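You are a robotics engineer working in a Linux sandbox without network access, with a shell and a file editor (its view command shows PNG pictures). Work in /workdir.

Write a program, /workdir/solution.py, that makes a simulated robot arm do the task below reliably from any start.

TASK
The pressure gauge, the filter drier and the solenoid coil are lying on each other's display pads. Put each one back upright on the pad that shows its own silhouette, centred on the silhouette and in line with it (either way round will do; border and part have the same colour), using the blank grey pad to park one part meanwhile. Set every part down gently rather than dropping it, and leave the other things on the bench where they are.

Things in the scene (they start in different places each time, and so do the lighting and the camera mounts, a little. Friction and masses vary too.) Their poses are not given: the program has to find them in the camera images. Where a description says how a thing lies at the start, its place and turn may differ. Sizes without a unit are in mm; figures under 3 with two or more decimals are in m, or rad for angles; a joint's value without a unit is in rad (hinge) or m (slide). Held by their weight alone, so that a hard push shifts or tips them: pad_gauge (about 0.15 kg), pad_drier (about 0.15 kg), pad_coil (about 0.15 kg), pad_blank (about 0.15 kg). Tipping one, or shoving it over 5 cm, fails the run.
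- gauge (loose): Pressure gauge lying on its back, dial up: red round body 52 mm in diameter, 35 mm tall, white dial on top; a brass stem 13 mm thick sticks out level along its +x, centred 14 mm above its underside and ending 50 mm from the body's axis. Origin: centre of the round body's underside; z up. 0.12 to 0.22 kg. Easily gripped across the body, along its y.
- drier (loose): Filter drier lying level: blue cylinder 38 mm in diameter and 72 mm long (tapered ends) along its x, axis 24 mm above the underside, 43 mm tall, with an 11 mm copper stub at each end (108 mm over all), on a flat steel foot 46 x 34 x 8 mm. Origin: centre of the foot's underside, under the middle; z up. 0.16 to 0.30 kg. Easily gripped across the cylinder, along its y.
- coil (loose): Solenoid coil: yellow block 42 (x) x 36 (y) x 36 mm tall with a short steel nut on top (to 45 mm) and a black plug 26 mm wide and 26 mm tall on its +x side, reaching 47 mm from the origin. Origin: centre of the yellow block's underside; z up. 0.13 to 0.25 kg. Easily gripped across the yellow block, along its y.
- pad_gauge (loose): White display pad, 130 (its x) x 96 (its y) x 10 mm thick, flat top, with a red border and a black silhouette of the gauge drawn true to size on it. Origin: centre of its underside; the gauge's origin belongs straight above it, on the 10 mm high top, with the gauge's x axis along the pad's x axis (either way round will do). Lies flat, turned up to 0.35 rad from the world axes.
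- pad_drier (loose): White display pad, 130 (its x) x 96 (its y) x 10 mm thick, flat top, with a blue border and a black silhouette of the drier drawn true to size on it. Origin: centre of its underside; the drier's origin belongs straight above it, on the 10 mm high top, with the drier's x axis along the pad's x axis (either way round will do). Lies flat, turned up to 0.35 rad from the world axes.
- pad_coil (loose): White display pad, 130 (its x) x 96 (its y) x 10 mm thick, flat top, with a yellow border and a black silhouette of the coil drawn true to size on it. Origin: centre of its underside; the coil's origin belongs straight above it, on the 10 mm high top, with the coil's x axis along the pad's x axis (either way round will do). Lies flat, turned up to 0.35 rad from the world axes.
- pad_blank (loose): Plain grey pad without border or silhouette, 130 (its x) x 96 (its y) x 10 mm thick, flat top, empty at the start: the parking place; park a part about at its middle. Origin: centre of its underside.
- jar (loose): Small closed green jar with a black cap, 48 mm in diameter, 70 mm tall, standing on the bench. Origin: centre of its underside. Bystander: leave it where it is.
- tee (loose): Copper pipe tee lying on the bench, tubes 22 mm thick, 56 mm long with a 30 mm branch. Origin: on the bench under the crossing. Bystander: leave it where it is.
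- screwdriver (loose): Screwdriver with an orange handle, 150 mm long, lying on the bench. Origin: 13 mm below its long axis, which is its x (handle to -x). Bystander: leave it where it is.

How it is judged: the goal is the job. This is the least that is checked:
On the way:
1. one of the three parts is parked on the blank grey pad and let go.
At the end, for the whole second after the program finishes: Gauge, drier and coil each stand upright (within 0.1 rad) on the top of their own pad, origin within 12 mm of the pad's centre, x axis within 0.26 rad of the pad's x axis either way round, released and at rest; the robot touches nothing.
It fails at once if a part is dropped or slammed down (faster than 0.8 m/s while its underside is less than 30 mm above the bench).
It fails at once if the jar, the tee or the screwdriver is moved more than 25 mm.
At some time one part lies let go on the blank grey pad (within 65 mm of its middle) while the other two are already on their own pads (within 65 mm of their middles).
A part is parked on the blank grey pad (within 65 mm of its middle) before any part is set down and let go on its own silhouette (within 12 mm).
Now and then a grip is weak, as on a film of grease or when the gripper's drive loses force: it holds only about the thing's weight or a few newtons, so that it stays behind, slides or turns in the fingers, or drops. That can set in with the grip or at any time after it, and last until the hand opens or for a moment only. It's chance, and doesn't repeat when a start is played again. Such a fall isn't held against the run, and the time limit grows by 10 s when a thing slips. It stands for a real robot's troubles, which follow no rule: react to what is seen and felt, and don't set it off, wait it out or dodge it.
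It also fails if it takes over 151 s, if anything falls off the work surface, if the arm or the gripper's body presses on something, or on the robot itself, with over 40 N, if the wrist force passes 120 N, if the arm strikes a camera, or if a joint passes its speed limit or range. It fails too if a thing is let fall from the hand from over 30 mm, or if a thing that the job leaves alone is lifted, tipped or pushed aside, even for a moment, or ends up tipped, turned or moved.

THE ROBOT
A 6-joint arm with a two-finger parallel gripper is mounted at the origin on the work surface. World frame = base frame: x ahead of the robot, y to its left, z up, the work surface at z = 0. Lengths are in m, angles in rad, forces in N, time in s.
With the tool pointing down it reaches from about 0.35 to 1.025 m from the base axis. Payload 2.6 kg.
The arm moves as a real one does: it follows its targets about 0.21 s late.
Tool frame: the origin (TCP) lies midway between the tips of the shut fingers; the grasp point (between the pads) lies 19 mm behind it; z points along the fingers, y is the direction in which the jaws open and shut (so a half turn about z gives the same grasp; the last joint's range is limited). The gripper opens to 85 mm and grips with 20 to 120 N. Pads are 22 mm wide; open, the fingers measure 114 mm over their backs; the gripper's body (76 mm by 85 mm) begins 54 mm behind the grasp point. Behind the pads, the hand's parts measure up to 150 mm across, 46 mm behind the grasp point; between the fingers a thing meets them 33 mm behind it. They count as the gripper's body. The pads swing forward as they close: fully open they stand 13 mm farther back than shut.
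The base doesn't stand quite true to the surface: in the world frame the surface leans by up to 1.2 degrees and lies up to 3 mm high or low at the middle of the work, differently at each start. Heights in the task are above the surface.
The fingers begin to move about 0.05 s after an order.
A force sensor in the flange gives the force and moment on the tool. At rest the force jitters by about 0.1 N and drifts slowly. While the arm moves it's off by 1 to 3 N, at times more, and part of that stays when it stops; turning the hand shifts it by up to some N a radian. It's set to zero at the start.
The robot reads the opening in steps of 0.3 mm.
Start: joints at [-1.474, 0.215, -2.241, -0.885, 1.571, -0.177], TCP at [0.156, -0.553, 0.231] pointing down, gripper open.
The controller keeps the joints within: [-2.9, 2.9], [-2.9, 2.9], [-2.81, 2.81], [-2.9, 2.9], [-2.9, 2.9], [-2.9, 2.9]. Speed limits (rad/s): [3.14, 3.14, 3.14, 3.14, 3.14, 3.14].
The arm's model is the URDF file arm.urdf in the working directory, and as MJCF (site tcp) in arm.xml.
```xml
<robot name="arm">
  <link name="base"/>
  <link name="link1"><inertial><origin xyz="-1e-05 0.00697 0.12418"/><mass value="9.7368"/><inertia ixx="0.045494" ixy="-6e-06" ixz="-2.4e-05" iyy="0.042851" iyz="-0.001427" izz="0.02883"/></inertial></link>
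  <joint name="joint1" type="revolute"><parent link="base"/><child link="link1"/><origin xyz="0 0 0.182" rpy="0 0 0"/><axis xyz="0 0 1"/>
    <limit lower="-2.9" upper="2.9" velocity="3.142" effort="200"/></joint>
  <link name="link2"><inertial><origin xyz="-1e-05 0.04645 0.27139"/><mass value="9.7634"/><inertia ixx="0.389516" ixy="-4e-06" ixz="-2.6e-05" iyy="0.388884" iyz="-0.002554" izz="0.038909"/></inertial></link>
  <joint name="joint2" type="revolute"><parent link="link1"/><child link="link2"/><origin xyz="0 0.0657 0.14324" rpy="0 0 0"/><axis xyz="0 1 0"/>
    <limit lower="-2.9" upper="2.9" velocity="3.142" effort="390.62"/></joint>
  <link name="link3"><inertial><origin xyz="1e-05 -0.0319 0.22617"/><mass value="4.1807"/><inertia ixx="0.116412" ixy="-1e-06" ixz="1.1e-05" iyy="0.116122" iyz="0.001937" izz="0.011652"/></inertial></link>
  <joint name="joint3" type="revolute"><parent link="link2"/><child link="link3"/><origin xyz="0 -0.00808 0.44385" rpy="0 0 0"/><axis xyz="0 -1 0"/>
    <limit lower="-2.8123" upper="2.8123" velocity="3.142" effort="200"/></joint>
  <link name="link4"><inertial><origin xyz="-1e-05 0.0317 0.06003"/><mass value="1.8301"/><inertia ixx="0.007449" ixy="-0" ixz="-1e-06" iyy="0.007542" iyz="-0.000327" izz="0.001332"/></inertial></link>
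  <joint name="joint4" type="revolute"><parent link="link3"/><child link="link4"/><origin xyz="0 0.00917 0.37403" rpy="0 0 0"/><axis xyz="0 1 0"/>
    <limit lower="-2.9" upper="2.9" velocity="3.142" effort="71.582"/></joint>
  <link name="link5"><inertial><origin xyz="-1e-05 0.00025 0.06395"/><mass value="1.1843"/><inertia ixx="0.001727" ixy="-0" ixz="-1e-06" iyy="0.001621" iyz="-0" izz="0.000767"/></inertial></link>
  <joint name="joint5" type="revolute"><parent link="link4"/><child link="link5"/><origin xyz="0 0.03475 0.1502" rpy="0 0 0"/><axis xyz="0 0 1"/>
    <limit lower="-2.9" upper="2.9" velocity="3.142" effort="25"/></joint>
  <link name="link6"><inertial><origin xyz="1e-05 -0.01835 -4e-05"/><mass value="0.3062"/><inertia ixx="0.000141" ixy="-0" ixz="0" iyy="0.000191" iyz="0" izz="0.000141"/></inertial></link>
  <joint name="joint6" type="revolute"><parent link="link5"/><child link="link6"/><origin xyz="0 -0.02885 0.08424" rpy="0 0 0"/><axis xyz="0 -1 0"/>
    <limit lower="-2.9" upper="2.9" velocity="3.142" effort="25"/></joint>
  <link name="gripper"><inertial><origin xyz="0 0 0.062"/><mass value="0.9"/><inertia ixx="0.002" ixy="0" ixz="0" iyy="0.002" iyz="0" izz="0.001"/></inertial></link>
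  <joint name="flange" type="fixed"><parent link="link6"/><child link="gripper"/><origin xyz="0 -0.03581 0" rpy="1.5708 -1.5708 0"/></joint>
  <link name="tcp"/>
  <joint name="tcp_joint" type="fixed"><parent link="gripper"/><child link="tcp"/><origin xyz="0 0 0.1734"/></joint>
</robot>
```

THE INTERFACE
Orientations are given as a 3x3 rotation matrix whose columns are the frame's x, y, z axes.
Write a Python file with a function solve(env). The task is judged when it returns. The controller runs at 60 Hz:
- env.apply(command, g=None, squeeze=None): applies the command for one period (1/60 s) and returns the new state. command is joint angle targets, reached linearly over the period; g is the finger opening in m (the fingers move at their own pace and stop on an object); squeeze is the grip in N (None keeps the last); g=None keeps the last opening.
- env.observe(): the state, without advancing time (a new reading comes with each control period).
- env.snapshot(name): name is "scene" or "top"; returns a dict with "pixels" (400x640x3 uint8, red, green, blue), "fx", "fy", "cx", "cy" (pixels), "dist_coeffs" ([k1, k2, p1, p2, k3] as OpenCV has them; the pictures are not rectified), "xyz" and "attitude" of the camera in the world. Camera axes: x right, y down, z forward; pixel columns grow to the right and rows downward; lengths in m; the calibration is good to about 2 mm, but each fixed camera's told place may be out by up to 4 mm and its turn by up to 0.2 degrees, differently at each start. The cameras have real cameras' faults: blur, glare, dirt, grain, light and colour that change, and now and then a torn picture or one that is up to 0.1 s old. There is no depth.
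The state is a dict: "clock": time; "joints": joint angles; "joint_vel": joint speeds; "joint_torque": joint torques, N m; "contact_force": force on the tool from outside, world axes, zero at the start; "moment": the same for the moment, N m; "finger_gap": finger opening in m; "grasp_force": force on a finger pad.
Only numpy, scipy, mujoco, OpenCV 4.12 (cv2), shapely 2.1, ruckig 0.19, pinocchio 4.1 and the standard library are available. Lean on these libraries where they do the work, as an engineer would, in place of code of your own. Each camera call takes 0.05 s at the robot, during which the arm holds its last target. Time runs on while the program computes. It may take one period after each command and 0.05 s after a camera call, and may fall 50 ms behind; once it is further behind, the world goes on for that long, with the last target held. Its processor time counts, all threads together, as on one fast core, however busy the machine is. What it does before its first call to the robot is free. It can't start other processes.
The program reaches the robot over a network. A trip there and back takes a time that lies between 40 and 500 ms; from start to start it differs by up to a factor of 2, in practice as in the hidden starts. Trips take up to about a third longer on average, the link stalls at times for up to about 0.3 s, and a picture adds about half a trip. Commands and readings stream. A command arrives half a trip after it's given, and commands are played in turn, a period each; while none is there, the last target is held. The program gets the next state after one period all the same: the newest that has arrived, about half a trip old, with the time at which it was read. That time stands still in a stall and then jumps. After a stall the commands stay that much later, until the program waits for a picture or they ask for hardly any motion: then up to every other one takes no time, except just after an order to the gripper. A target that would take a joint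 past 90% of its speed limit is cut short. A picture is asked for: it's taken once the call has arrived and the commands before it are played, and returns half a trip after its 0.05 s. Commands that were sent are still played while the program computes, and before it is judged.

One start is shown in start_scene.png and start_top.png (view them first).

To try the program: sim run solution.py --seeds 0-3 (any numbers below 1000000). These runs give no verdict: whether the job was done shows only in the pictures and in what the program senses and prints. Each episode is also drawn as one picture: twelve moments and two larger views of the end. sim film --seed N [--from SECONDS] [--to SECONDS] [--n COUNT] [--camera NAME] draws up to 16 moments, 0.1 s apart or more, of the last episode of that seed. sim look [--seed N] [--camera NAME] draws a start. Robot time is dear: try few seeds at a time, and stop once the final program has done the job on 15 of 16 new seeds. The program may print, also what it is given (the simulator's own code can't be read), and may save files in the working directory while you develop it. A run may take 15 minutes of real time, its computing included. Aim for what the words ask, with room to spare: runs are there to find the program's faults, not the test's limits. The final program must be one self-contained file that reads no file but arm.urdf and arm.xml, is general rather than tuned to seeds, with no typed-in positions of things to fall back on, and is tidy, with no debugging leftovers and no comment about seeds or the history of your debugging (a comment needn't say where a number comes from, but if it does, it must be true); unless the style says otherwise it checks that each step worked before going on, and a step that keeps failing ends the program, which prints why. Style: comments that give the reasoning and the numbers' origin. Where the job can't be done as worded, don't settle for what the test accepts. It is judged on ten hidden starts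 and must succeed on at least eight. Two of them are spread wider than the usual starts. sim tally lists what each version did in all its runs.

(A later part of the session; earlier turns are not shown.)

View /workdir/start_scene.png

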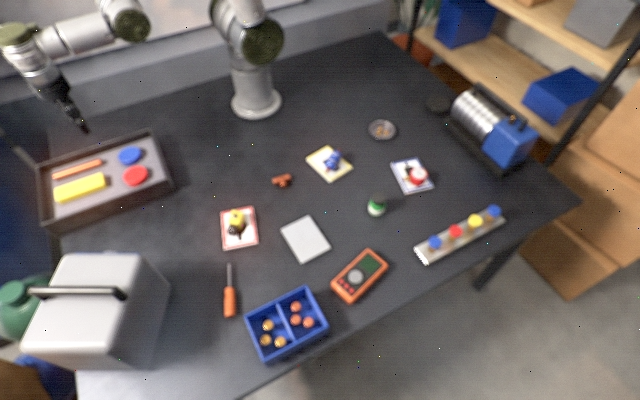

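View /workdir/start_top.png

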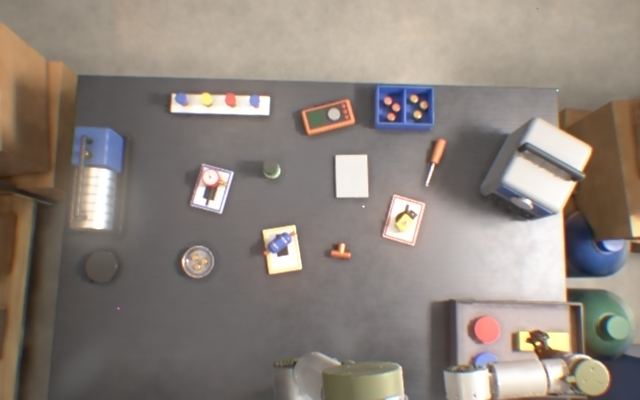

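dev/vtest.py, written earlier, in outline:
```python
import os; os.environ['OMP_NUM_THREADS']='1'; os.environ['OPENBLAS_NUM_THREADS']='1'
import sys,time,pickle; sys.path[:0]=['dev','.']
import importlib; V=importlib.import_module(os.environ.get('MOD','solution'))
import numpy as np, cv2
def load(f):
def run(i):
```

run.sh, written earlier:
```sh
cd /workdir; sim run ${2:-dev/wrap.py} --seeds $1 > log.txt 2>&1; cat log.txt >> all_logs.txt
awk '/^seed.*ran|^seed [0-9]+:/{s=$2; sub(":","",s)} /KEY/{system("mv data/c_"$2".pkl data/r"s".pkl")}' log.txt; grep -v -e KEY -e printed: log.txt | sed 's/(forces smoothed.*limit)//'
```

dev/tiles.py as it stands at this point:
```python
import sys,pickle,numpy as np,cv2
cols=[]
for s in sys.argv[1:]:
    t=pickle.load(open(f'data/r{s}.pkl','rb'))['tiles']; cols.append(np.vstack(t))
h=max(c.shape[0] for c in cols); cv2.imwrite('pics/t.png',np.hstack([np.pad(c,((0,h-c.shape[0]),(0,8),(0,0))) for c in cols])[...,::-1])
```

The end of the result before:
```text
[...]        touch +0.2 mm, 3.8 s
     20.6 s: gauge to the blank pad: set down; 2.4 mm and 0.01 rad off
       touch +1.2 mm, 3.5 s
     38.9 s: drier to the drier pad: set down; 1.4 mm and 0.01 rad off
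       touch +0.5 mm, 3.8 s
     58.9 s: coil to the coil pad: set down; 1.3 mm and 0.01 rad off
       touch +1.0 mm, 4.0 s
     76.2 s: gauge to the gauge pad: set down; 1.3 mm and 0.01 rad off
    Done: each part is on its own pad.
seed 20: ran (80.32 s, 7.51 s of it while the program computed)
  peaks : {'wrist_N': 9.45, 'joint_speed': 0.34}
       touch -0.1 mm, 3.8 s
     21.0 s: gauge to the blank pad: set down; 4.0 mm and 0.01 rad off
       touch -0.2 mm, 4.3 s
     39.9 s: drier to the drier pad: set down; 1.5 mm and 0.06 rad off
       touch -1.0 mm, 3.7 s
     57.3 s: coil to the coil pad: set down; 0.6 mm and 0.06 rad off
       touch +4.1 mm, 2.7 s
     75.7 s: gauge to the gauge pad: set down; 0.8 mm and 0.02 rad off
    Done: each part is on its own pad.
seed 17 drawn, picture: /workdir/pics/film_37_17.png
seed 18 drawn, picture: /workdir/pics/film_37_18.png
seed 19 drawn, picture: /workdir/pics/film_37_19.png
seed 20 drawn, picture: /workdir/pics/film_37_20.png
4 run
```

```bash
cd /workdir; cat > dev/plot.py <<'E'
import sys,pickle,numpy as np,cv2
rows=[]
for s in sys.argv[1:]:
    L=pickle.load(open(f'data/r{s}.pkl','rb'))['log']; im=np.full((160,1900,3),255,'u1'); t=L[:,0]*19
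    for v,c in ((L[:,1]*1500,(255,0,0)),(L[:,2]*2,(0,0,255)),(L[:,5]*6+40,(0,140,0))): cv2.polylines(im,[np.int32(np.c_[t,150-v])],False,c,1)
    cv2.putText(im,s,(5,50),0,.7,(0,0,0)); rows.append(im)
cv2.imwrite('pics/p.png',np.vstack(rows))
E
python dev/plot.py 0 1 2 3 8 9 10 11 17 18 19 20
```

View /workdir/pics/p.png

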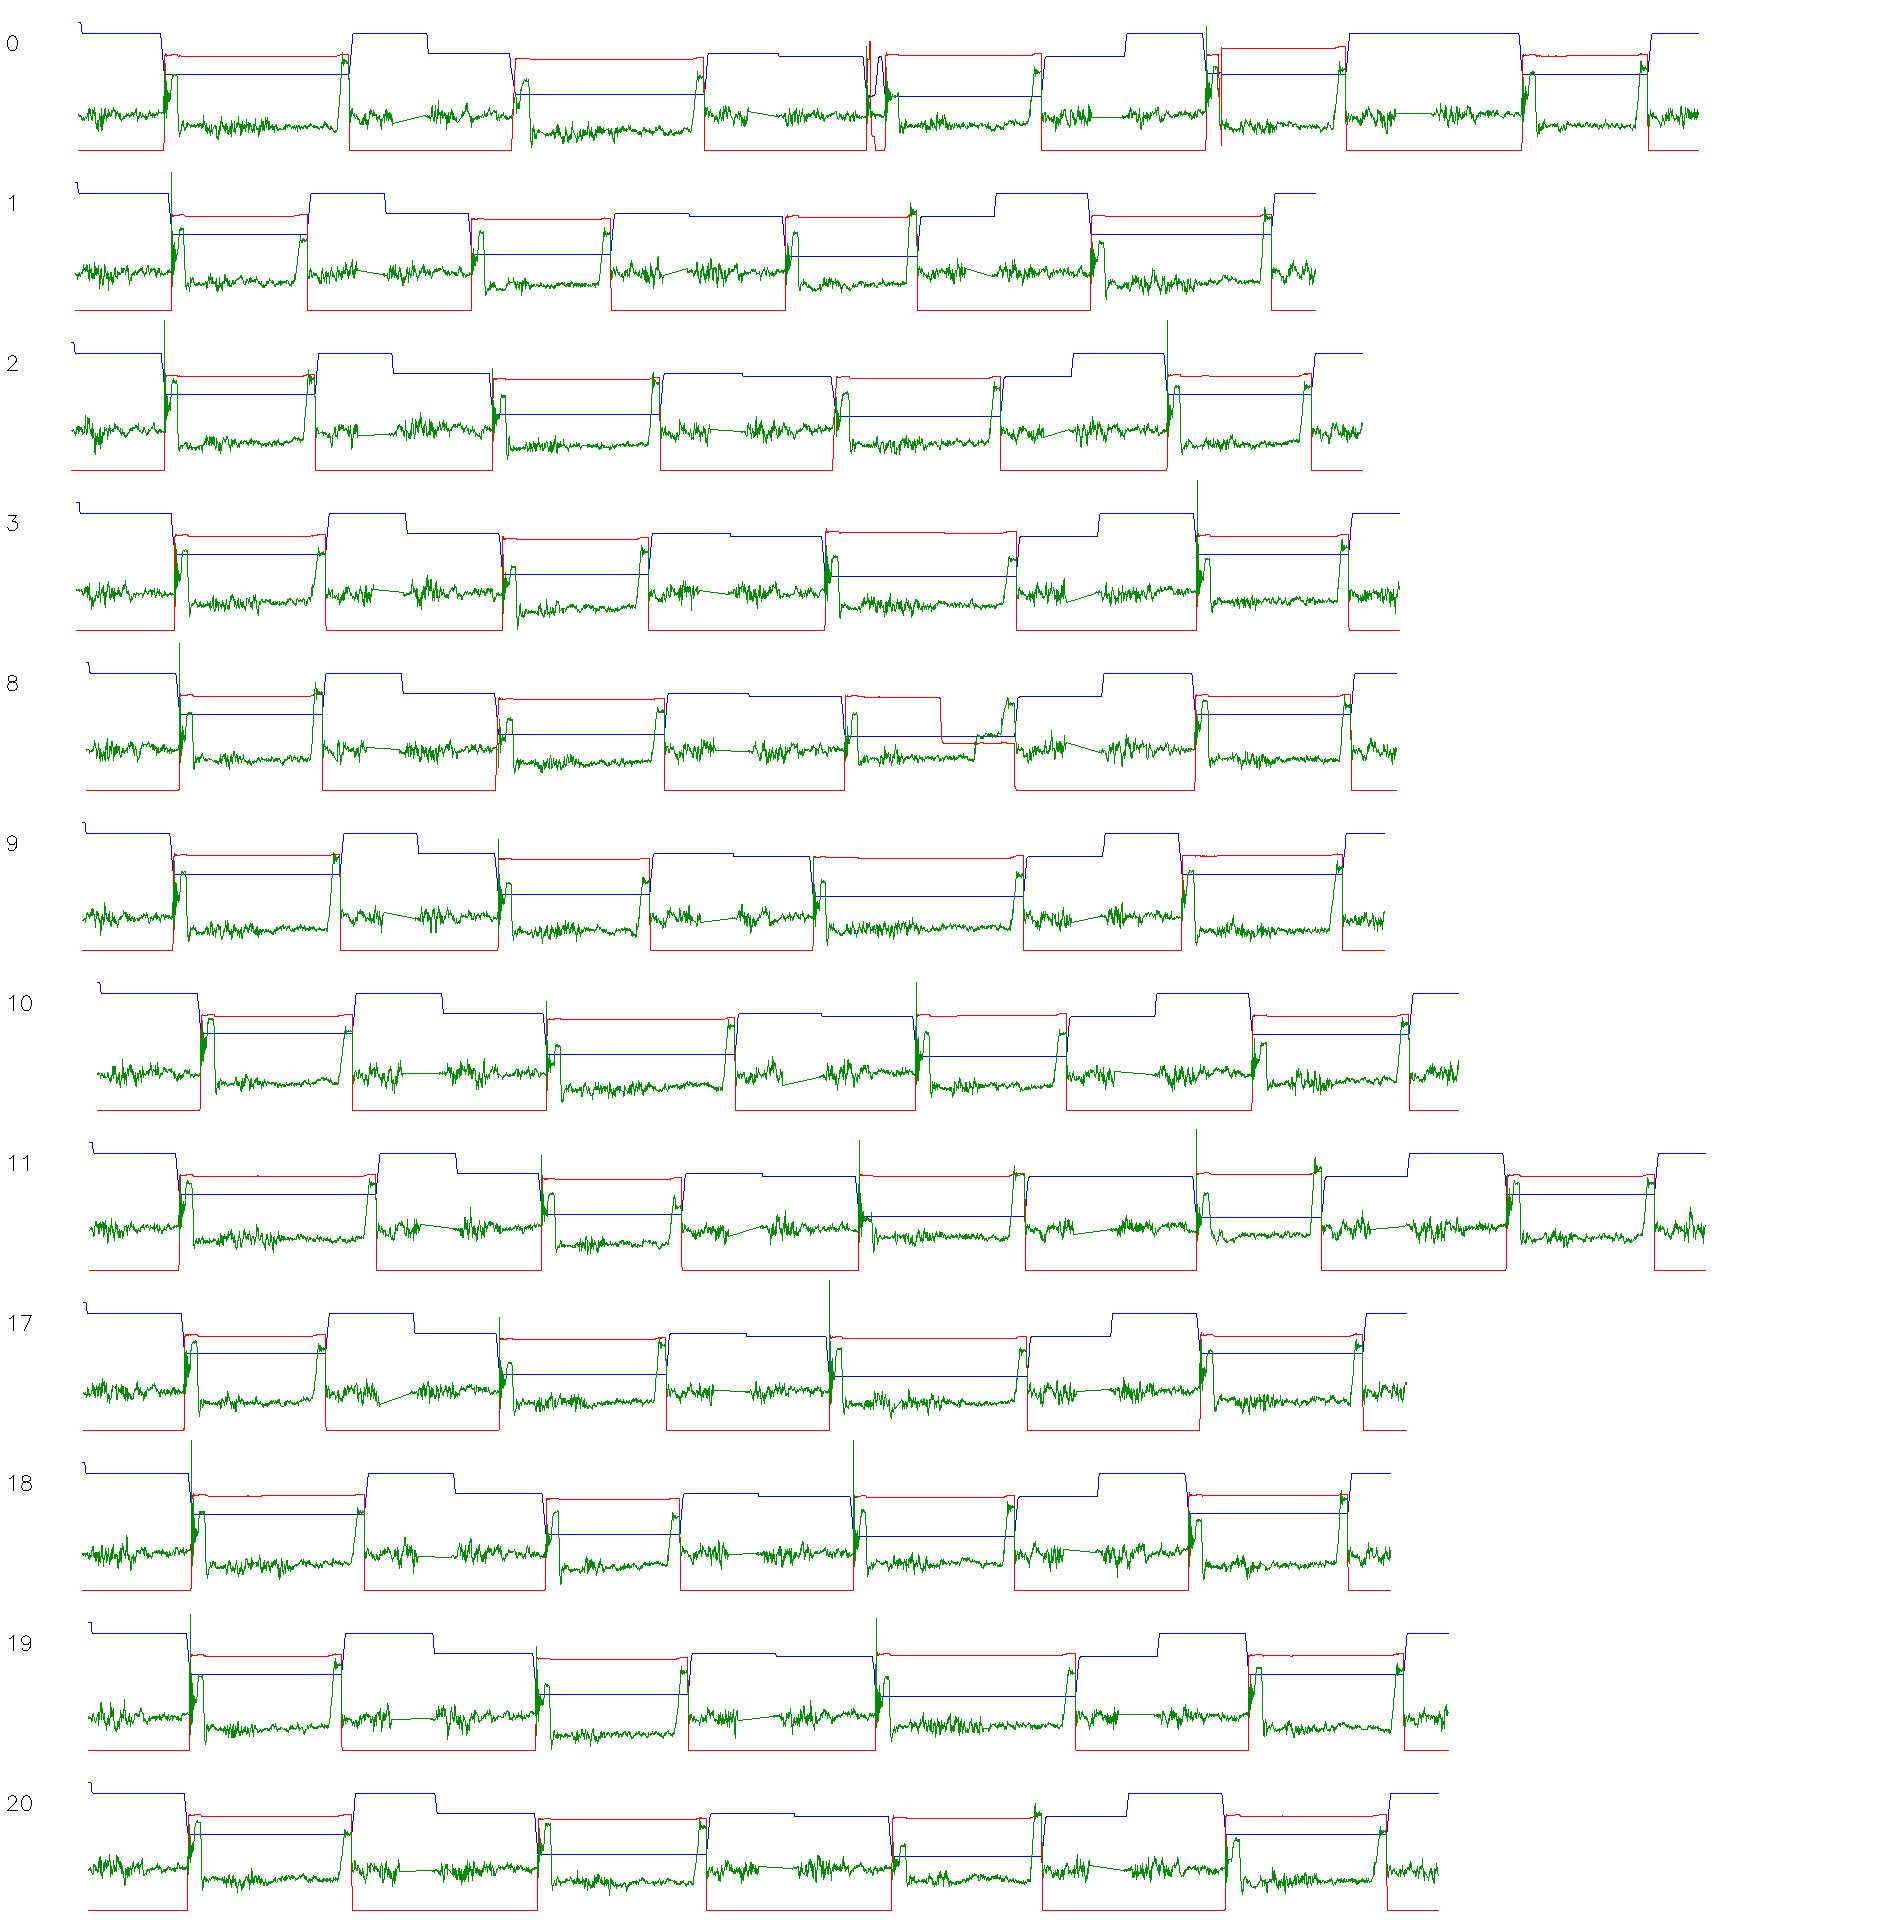

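```bash
cd /workdir; cat > dev/drop.py <<'E'
# development only: lets the part fall during some carries, to exercise the recovery
import sys; sys.path[:0]=['/workdir/dev','/workdir']
import numpy as np, wrap, solution as S
def solve(env):
    rng=np.random.default_rng(); st=dict(n=0,t=None,left=0); fo=S.Arm.follow; ap=wrap.Env.apply
    plan=set(rng.choice([0,2,4,1,3],3,replace=False).tolist())
    def follow(self,poses,speed,stop=lambda:False):
        if speed==S.CARRY_SPEED and len(poses)>30:
            if st['n'] in plan:
                T=np.linalg.norm(np.diff(poses[:,:3],axis=0),axis=1).sum()/speed; f=rng.uniform(.15,.95); st['t']=int(60*T*f)+1; print('   INJECT at %.2f'%f)
            st['n']+=1
        return fo(self,poses,speed,stop)
    def apply(s,q,g=None,sq=None):
        if st['t'] is not None:
            st['t']-=1
            if st['t']==0: st['t']=None; st['left']=14; st['g']=s.log[-1][1]+.003
        if st['left']>0: st['left']-=1; g=st['g']
        return ap(s,q,g,sq)
    S.Arm.follow=follow; wrap.Env.apply=apply
    wrap.solve(env)
E
sh dev/run.sh 4-7 dev/drop.py; python dev/tiles.py 4 5 6 7
```

View /workdir/pics/t.png

```text
seed 4: ran (116.89 s, 8.68 s of it while the program computed)
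  peaks : {'wrist_N': 8.33, 'joint_speed': 0.38}
       INJECT at 0.88
     15.4 s: gauge to the blank pad: it fell on the way; 129.7 mm and 0.84 rad off
       touch +1.6 mm, 3.2 s
     33.7 s: gauge to the blank pad: set down; 1.8 mm and 0.02 rad off
       INJECT at 0.37
     45.9 s: drier to the drier pad: it fell on the way; 120.7 mm and 0.09 rad off
       touch +1.5 mm, 3.2 s
     63.0 s: drier to the drier pad: set down; 3.7 mm and 0.01 rad off
       INJECT at 0.37
     76.0 s: coil to the coil pad: it fell on the way; 487.1 mm and 0.32 rad off
       touch -1.8 mm, 4.1 s
     96.5 s: coil to the coil pad: set down; 1.8 mm and 0.03 rad off
       touch +3.1 mm, 3.4 s
    113.0 s: gauge to the gauge pad: set down; 0.8 mm and 0.04 rad off
    Done: each part is on its own pad.
seed 5: ran (116.71 s, 10.65 s of it while the program computed)
  peaks : {'wrist_N': 8.42, 'joint_speed': 0.52}
       INJECT at 0.25
     15.1 s: gauge to the blank pad: it fell on the way; 192.1 mm and 1.49 rad off
       INJECT at 0.80
     27.2 s: gauge to the blank pad: it fell on the way; 135.4 mm and 1.32 rad off
       touch +1.8 mm, 3.1 s
     44.5 s: gauge to the blank pad: set down; 2.0 mm and 0.02 rad off
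       INJECT at 0.88
       fit drier misfit 0.96 [0, 38, 65]
     57.7 s: drier to the drier pad: it fell on arrival; 71.4 mm and 0.03 rad off
       touch +3.5 mm, 3.0 s
     76.5 s: drier to the drier pad: set down; 0.4 mm and 0.02 rad off
       touch -0.4 mm, 4.0 s
     96.1 s: coil to the coil pad: set down; 1.2 mm and 0.00 rad off
       touch +1.5 mm, 3.3 s
    112.6 s: gauge to the gauge pad: set down; 0.4 mm and 0.02 rad off
    Done: each part is on its own pad.
seed 6: ran (126.12 s, 9.0 s of it while the program computed)
  peaks : {'wrist_N': 9.8, 'joint_speed': 0.42}
       INJECT at 0.48
     16.4 s: gauge to the blank pad: it fell on the way; 275.6 mm and 1.12 rad off
       INJECT at 0.32
     31.3 s: gauge to the blank pad: it fell on the way; 259.5 mm and 1.16 rad off
       INJECT at 0.50
     46.1 s: gauge to the blank pad: it fell on the way; 190.8 mm and 0.98 rad off
       touch +2.0 mm, 3.2 s
     64.9 s: gauge to the blank pad: set down; 2.1 mm and 0.04 rad off
       touch -1.5 mm, 4.0 s
     85.1 s: drier to the drier pad: set down; 3.0 mm and 0.03 rad off
       touch +0.8 mm, 4.1 s
    103.7 s: coil to the coil pad: set down; 0.7 mm and 0.02 rad off
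       touch +0.4 mm, 3.5 s
    121.9 s: gauge to the gauge pad: set down; 0.5 mm and 0.05 rad off
    Done: each part is on its own pad.
seed 7: ran (131.14 s, 9.74 s of it while the program computed)
  peaks : {'wrist_N': 19.72, 'joint_speed': 0.35}
       touch +3.2 mm, 3.3 s
     20.9 s: gauge to the blank pad: set down; 2.0 mm and 0.03 rad off
     33.5 s: drier to the drier pad: it stayed behind; 281.4 mm and 0.42 rad off
       INJECT at 0.80
     45.8 s: drier to the drier pad: it fell on the way; 104.9 mm and 0.15 rad off
       touch +4.1 mm, 3.0 s
     63.9 s: drier to the drier pad: set down; 1.6 mm and 0.01 rad off
       INJECT at 0.94
     77.6 s: coil to the coil pad: it fell on the way; 93.7 mm and 0.15 rad off
       INJECT at 0.46
     90.8 s: coil to the coil pad: it fell on the way; 79.0 mm and 0.08 rad off
       touch -0.3 mm, 3.9 s
    108.9 s: coil to the coil pad: set down; 3.0 mm and 0.01 rad off
       touch -0.5 mm, 4.0 s
    126.7 s: gauge to the gauge pad: set down; 0.8 mm and 0.01 rad off
    Done: each part is on its own pad.
seed 4 drawn, picture: /workdir/pics/film_41_4.png
seed 5 drawn, picture: /workdir/pics/film_41_5.png
seed 6 drawn, picture: /workdir/pics/film_41_6.png
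seed 7 drawn, picture: /workdir/pics/film_41_7.png
4 run
```

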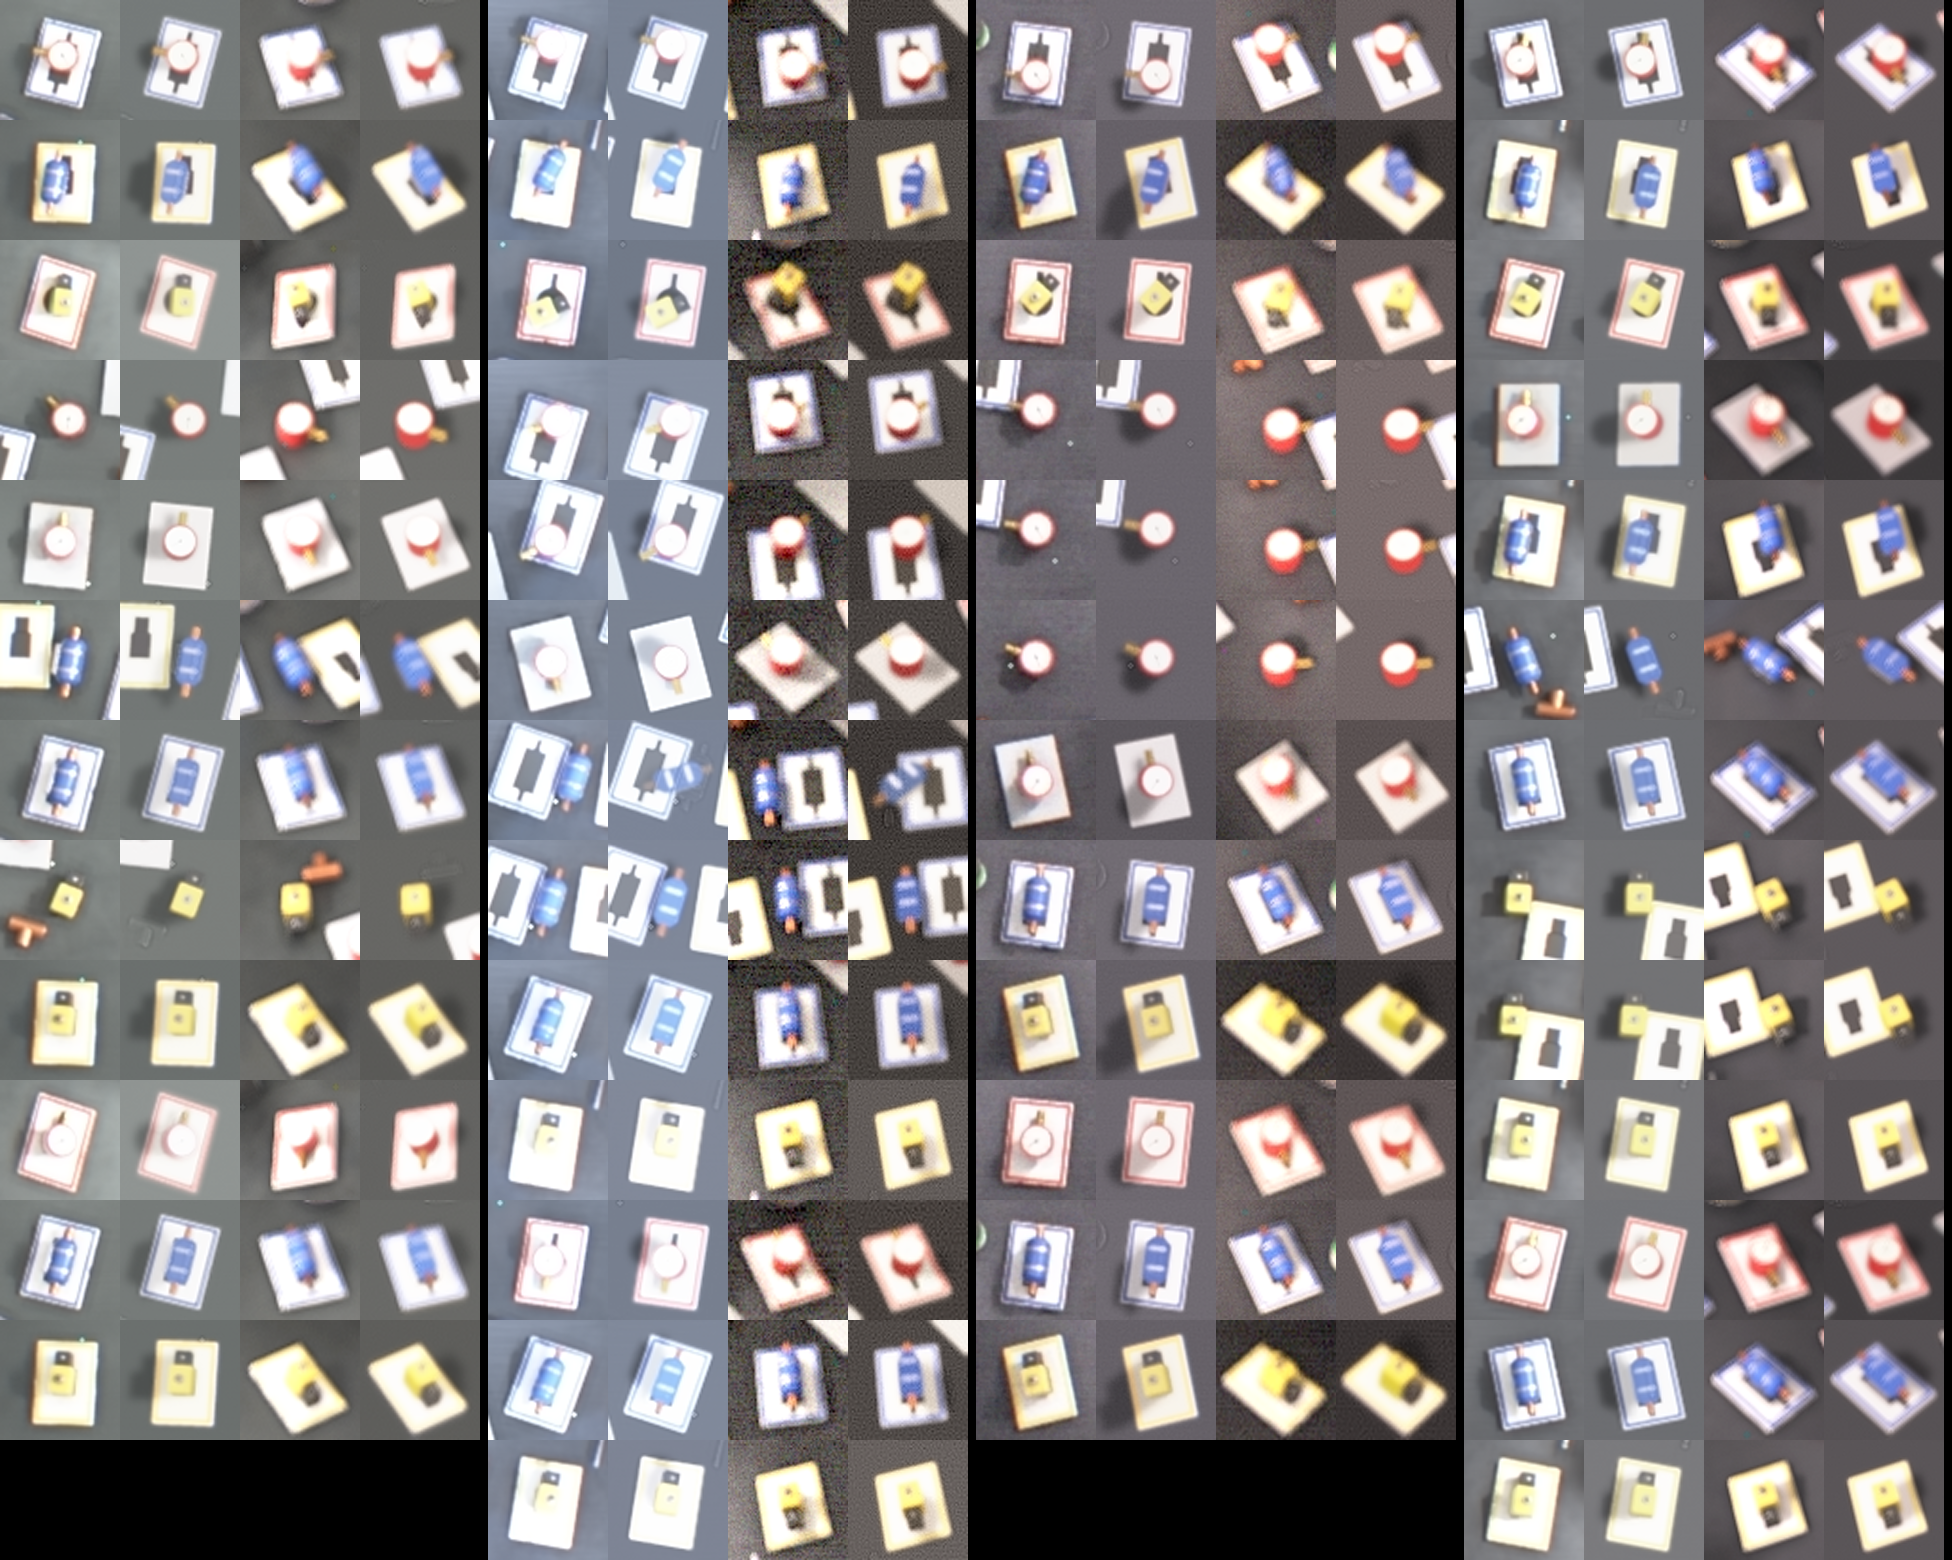

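```bash
cd /workdir; cat > dev/jar.py <<'E'
from vtest import *
import shapely
def run(i):
    b=load(f'data/s{i}.pkl'); b.survey(); j=min(b.jars,key=lambda p:p[0]); out=[]
    # refine with a drawn jar (borrowing paints)
    def d(pose,w): return (shapely.MultiPoint(V.placed(V.box(-.018,.018,w,0,0),pose)[:,:2]).convex_hull.distance(shapely.Point(j))-.024)*1e3
    pick=[d(b.parts[p],V.GRIP_WIDTH[p]/2+.037) for p in V.PARTS]; place=[d(b.pads[p],V.GRIP_WIDTH.get(p,.052)/2+.037) for p in b.pads]
    im=b.cameras[0].sample(V.grid((-.06,.06),(-.06,.06),.001)+j,.07); im=(im/im.max()*255).astype('u1').copy(); cv2.circle(im,(60,60),24,(255,0,0),1)
    return f'{i} pick {min(pick):.0f} place {min(place):.0f} jar-pad {(b.beyond_pads(j)-.024)*1e3:.0f} rmin {min(np.hypot(*p[:2]) for p in b.parts.values()):.3f}',im
if __name__=='__main__':
    from multiprocessing import Pool
    R=Pool(4).map(run,range(24)); print('\n'.join(r[0] for r in R)); cv2.imwrite('pics/r.png',np.vstack([np.hstack([r[1] for r in R[k:k+8]]) for k in (0,8,16)])[...,::-1])
E
python dev/jar.py; sim film --seed 20 --from 41 --to 50 --n 6
```

View /workdir/pics/r.png

```text
0 pick 91 place 109 jar-pad 56 rmin 0.533
1 pick 84 place 90 jar-pad 48 rmin 0.484
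2 pick 147 place 139 jar-pad 112 rmin 0.457
3 pick 64 place 79 jar-pad 49 rmin 0.584
4 pick 183 place 90 jar-pad 65 rmin 0.498
5 pick 129 place 105 jar-pad 103 rmin 0.530
6 pick 53 place 20 jar-pad 21 rmin 0.471
7 pick 135 place 129 jar-pad 82 rmin 0.520
8 pick 121 place 134 jar-pad 125 rmin 0.520
9 pick 113 place 123 jar-pad 69 rmin 0.559
10 pick 87 place 54 jar-pad 50 rmin 0.520
11 pick 84 place 100 jar-pad 53 rmin 0.469
12 pick 129 place 13 jar-pad 13 rmin 0.442
13 pick 105 place 107 jar-pad 58 rmin 0.549
14 pick 89 place 107 jar-pad 60 rmin 0.452
15 pick 139 place 109 jar-pad 122 rmin 0.442
16 pick 134 place 72 jar-pad 82 rmin 0.505
17 pick 120 place 41 jar-pad 56 rmin 0.549
18 pick 105 place 8 jar-pad 23 rmin 0.498
19 pick 105 place 83 jar-pad 34 rmin 0.577
20 pick 37 place 38 jar-pad 51 rmin 0.511
21 pick 111 place 100 jar-pad 46 rmin 0.465
22 pick 112 place 114 jar-pad 88 rmin 0.474
23 pick 81 place 89 jar-pad 42 rmin 0.577
picture: /workdir/pics/part_0_20.png
```

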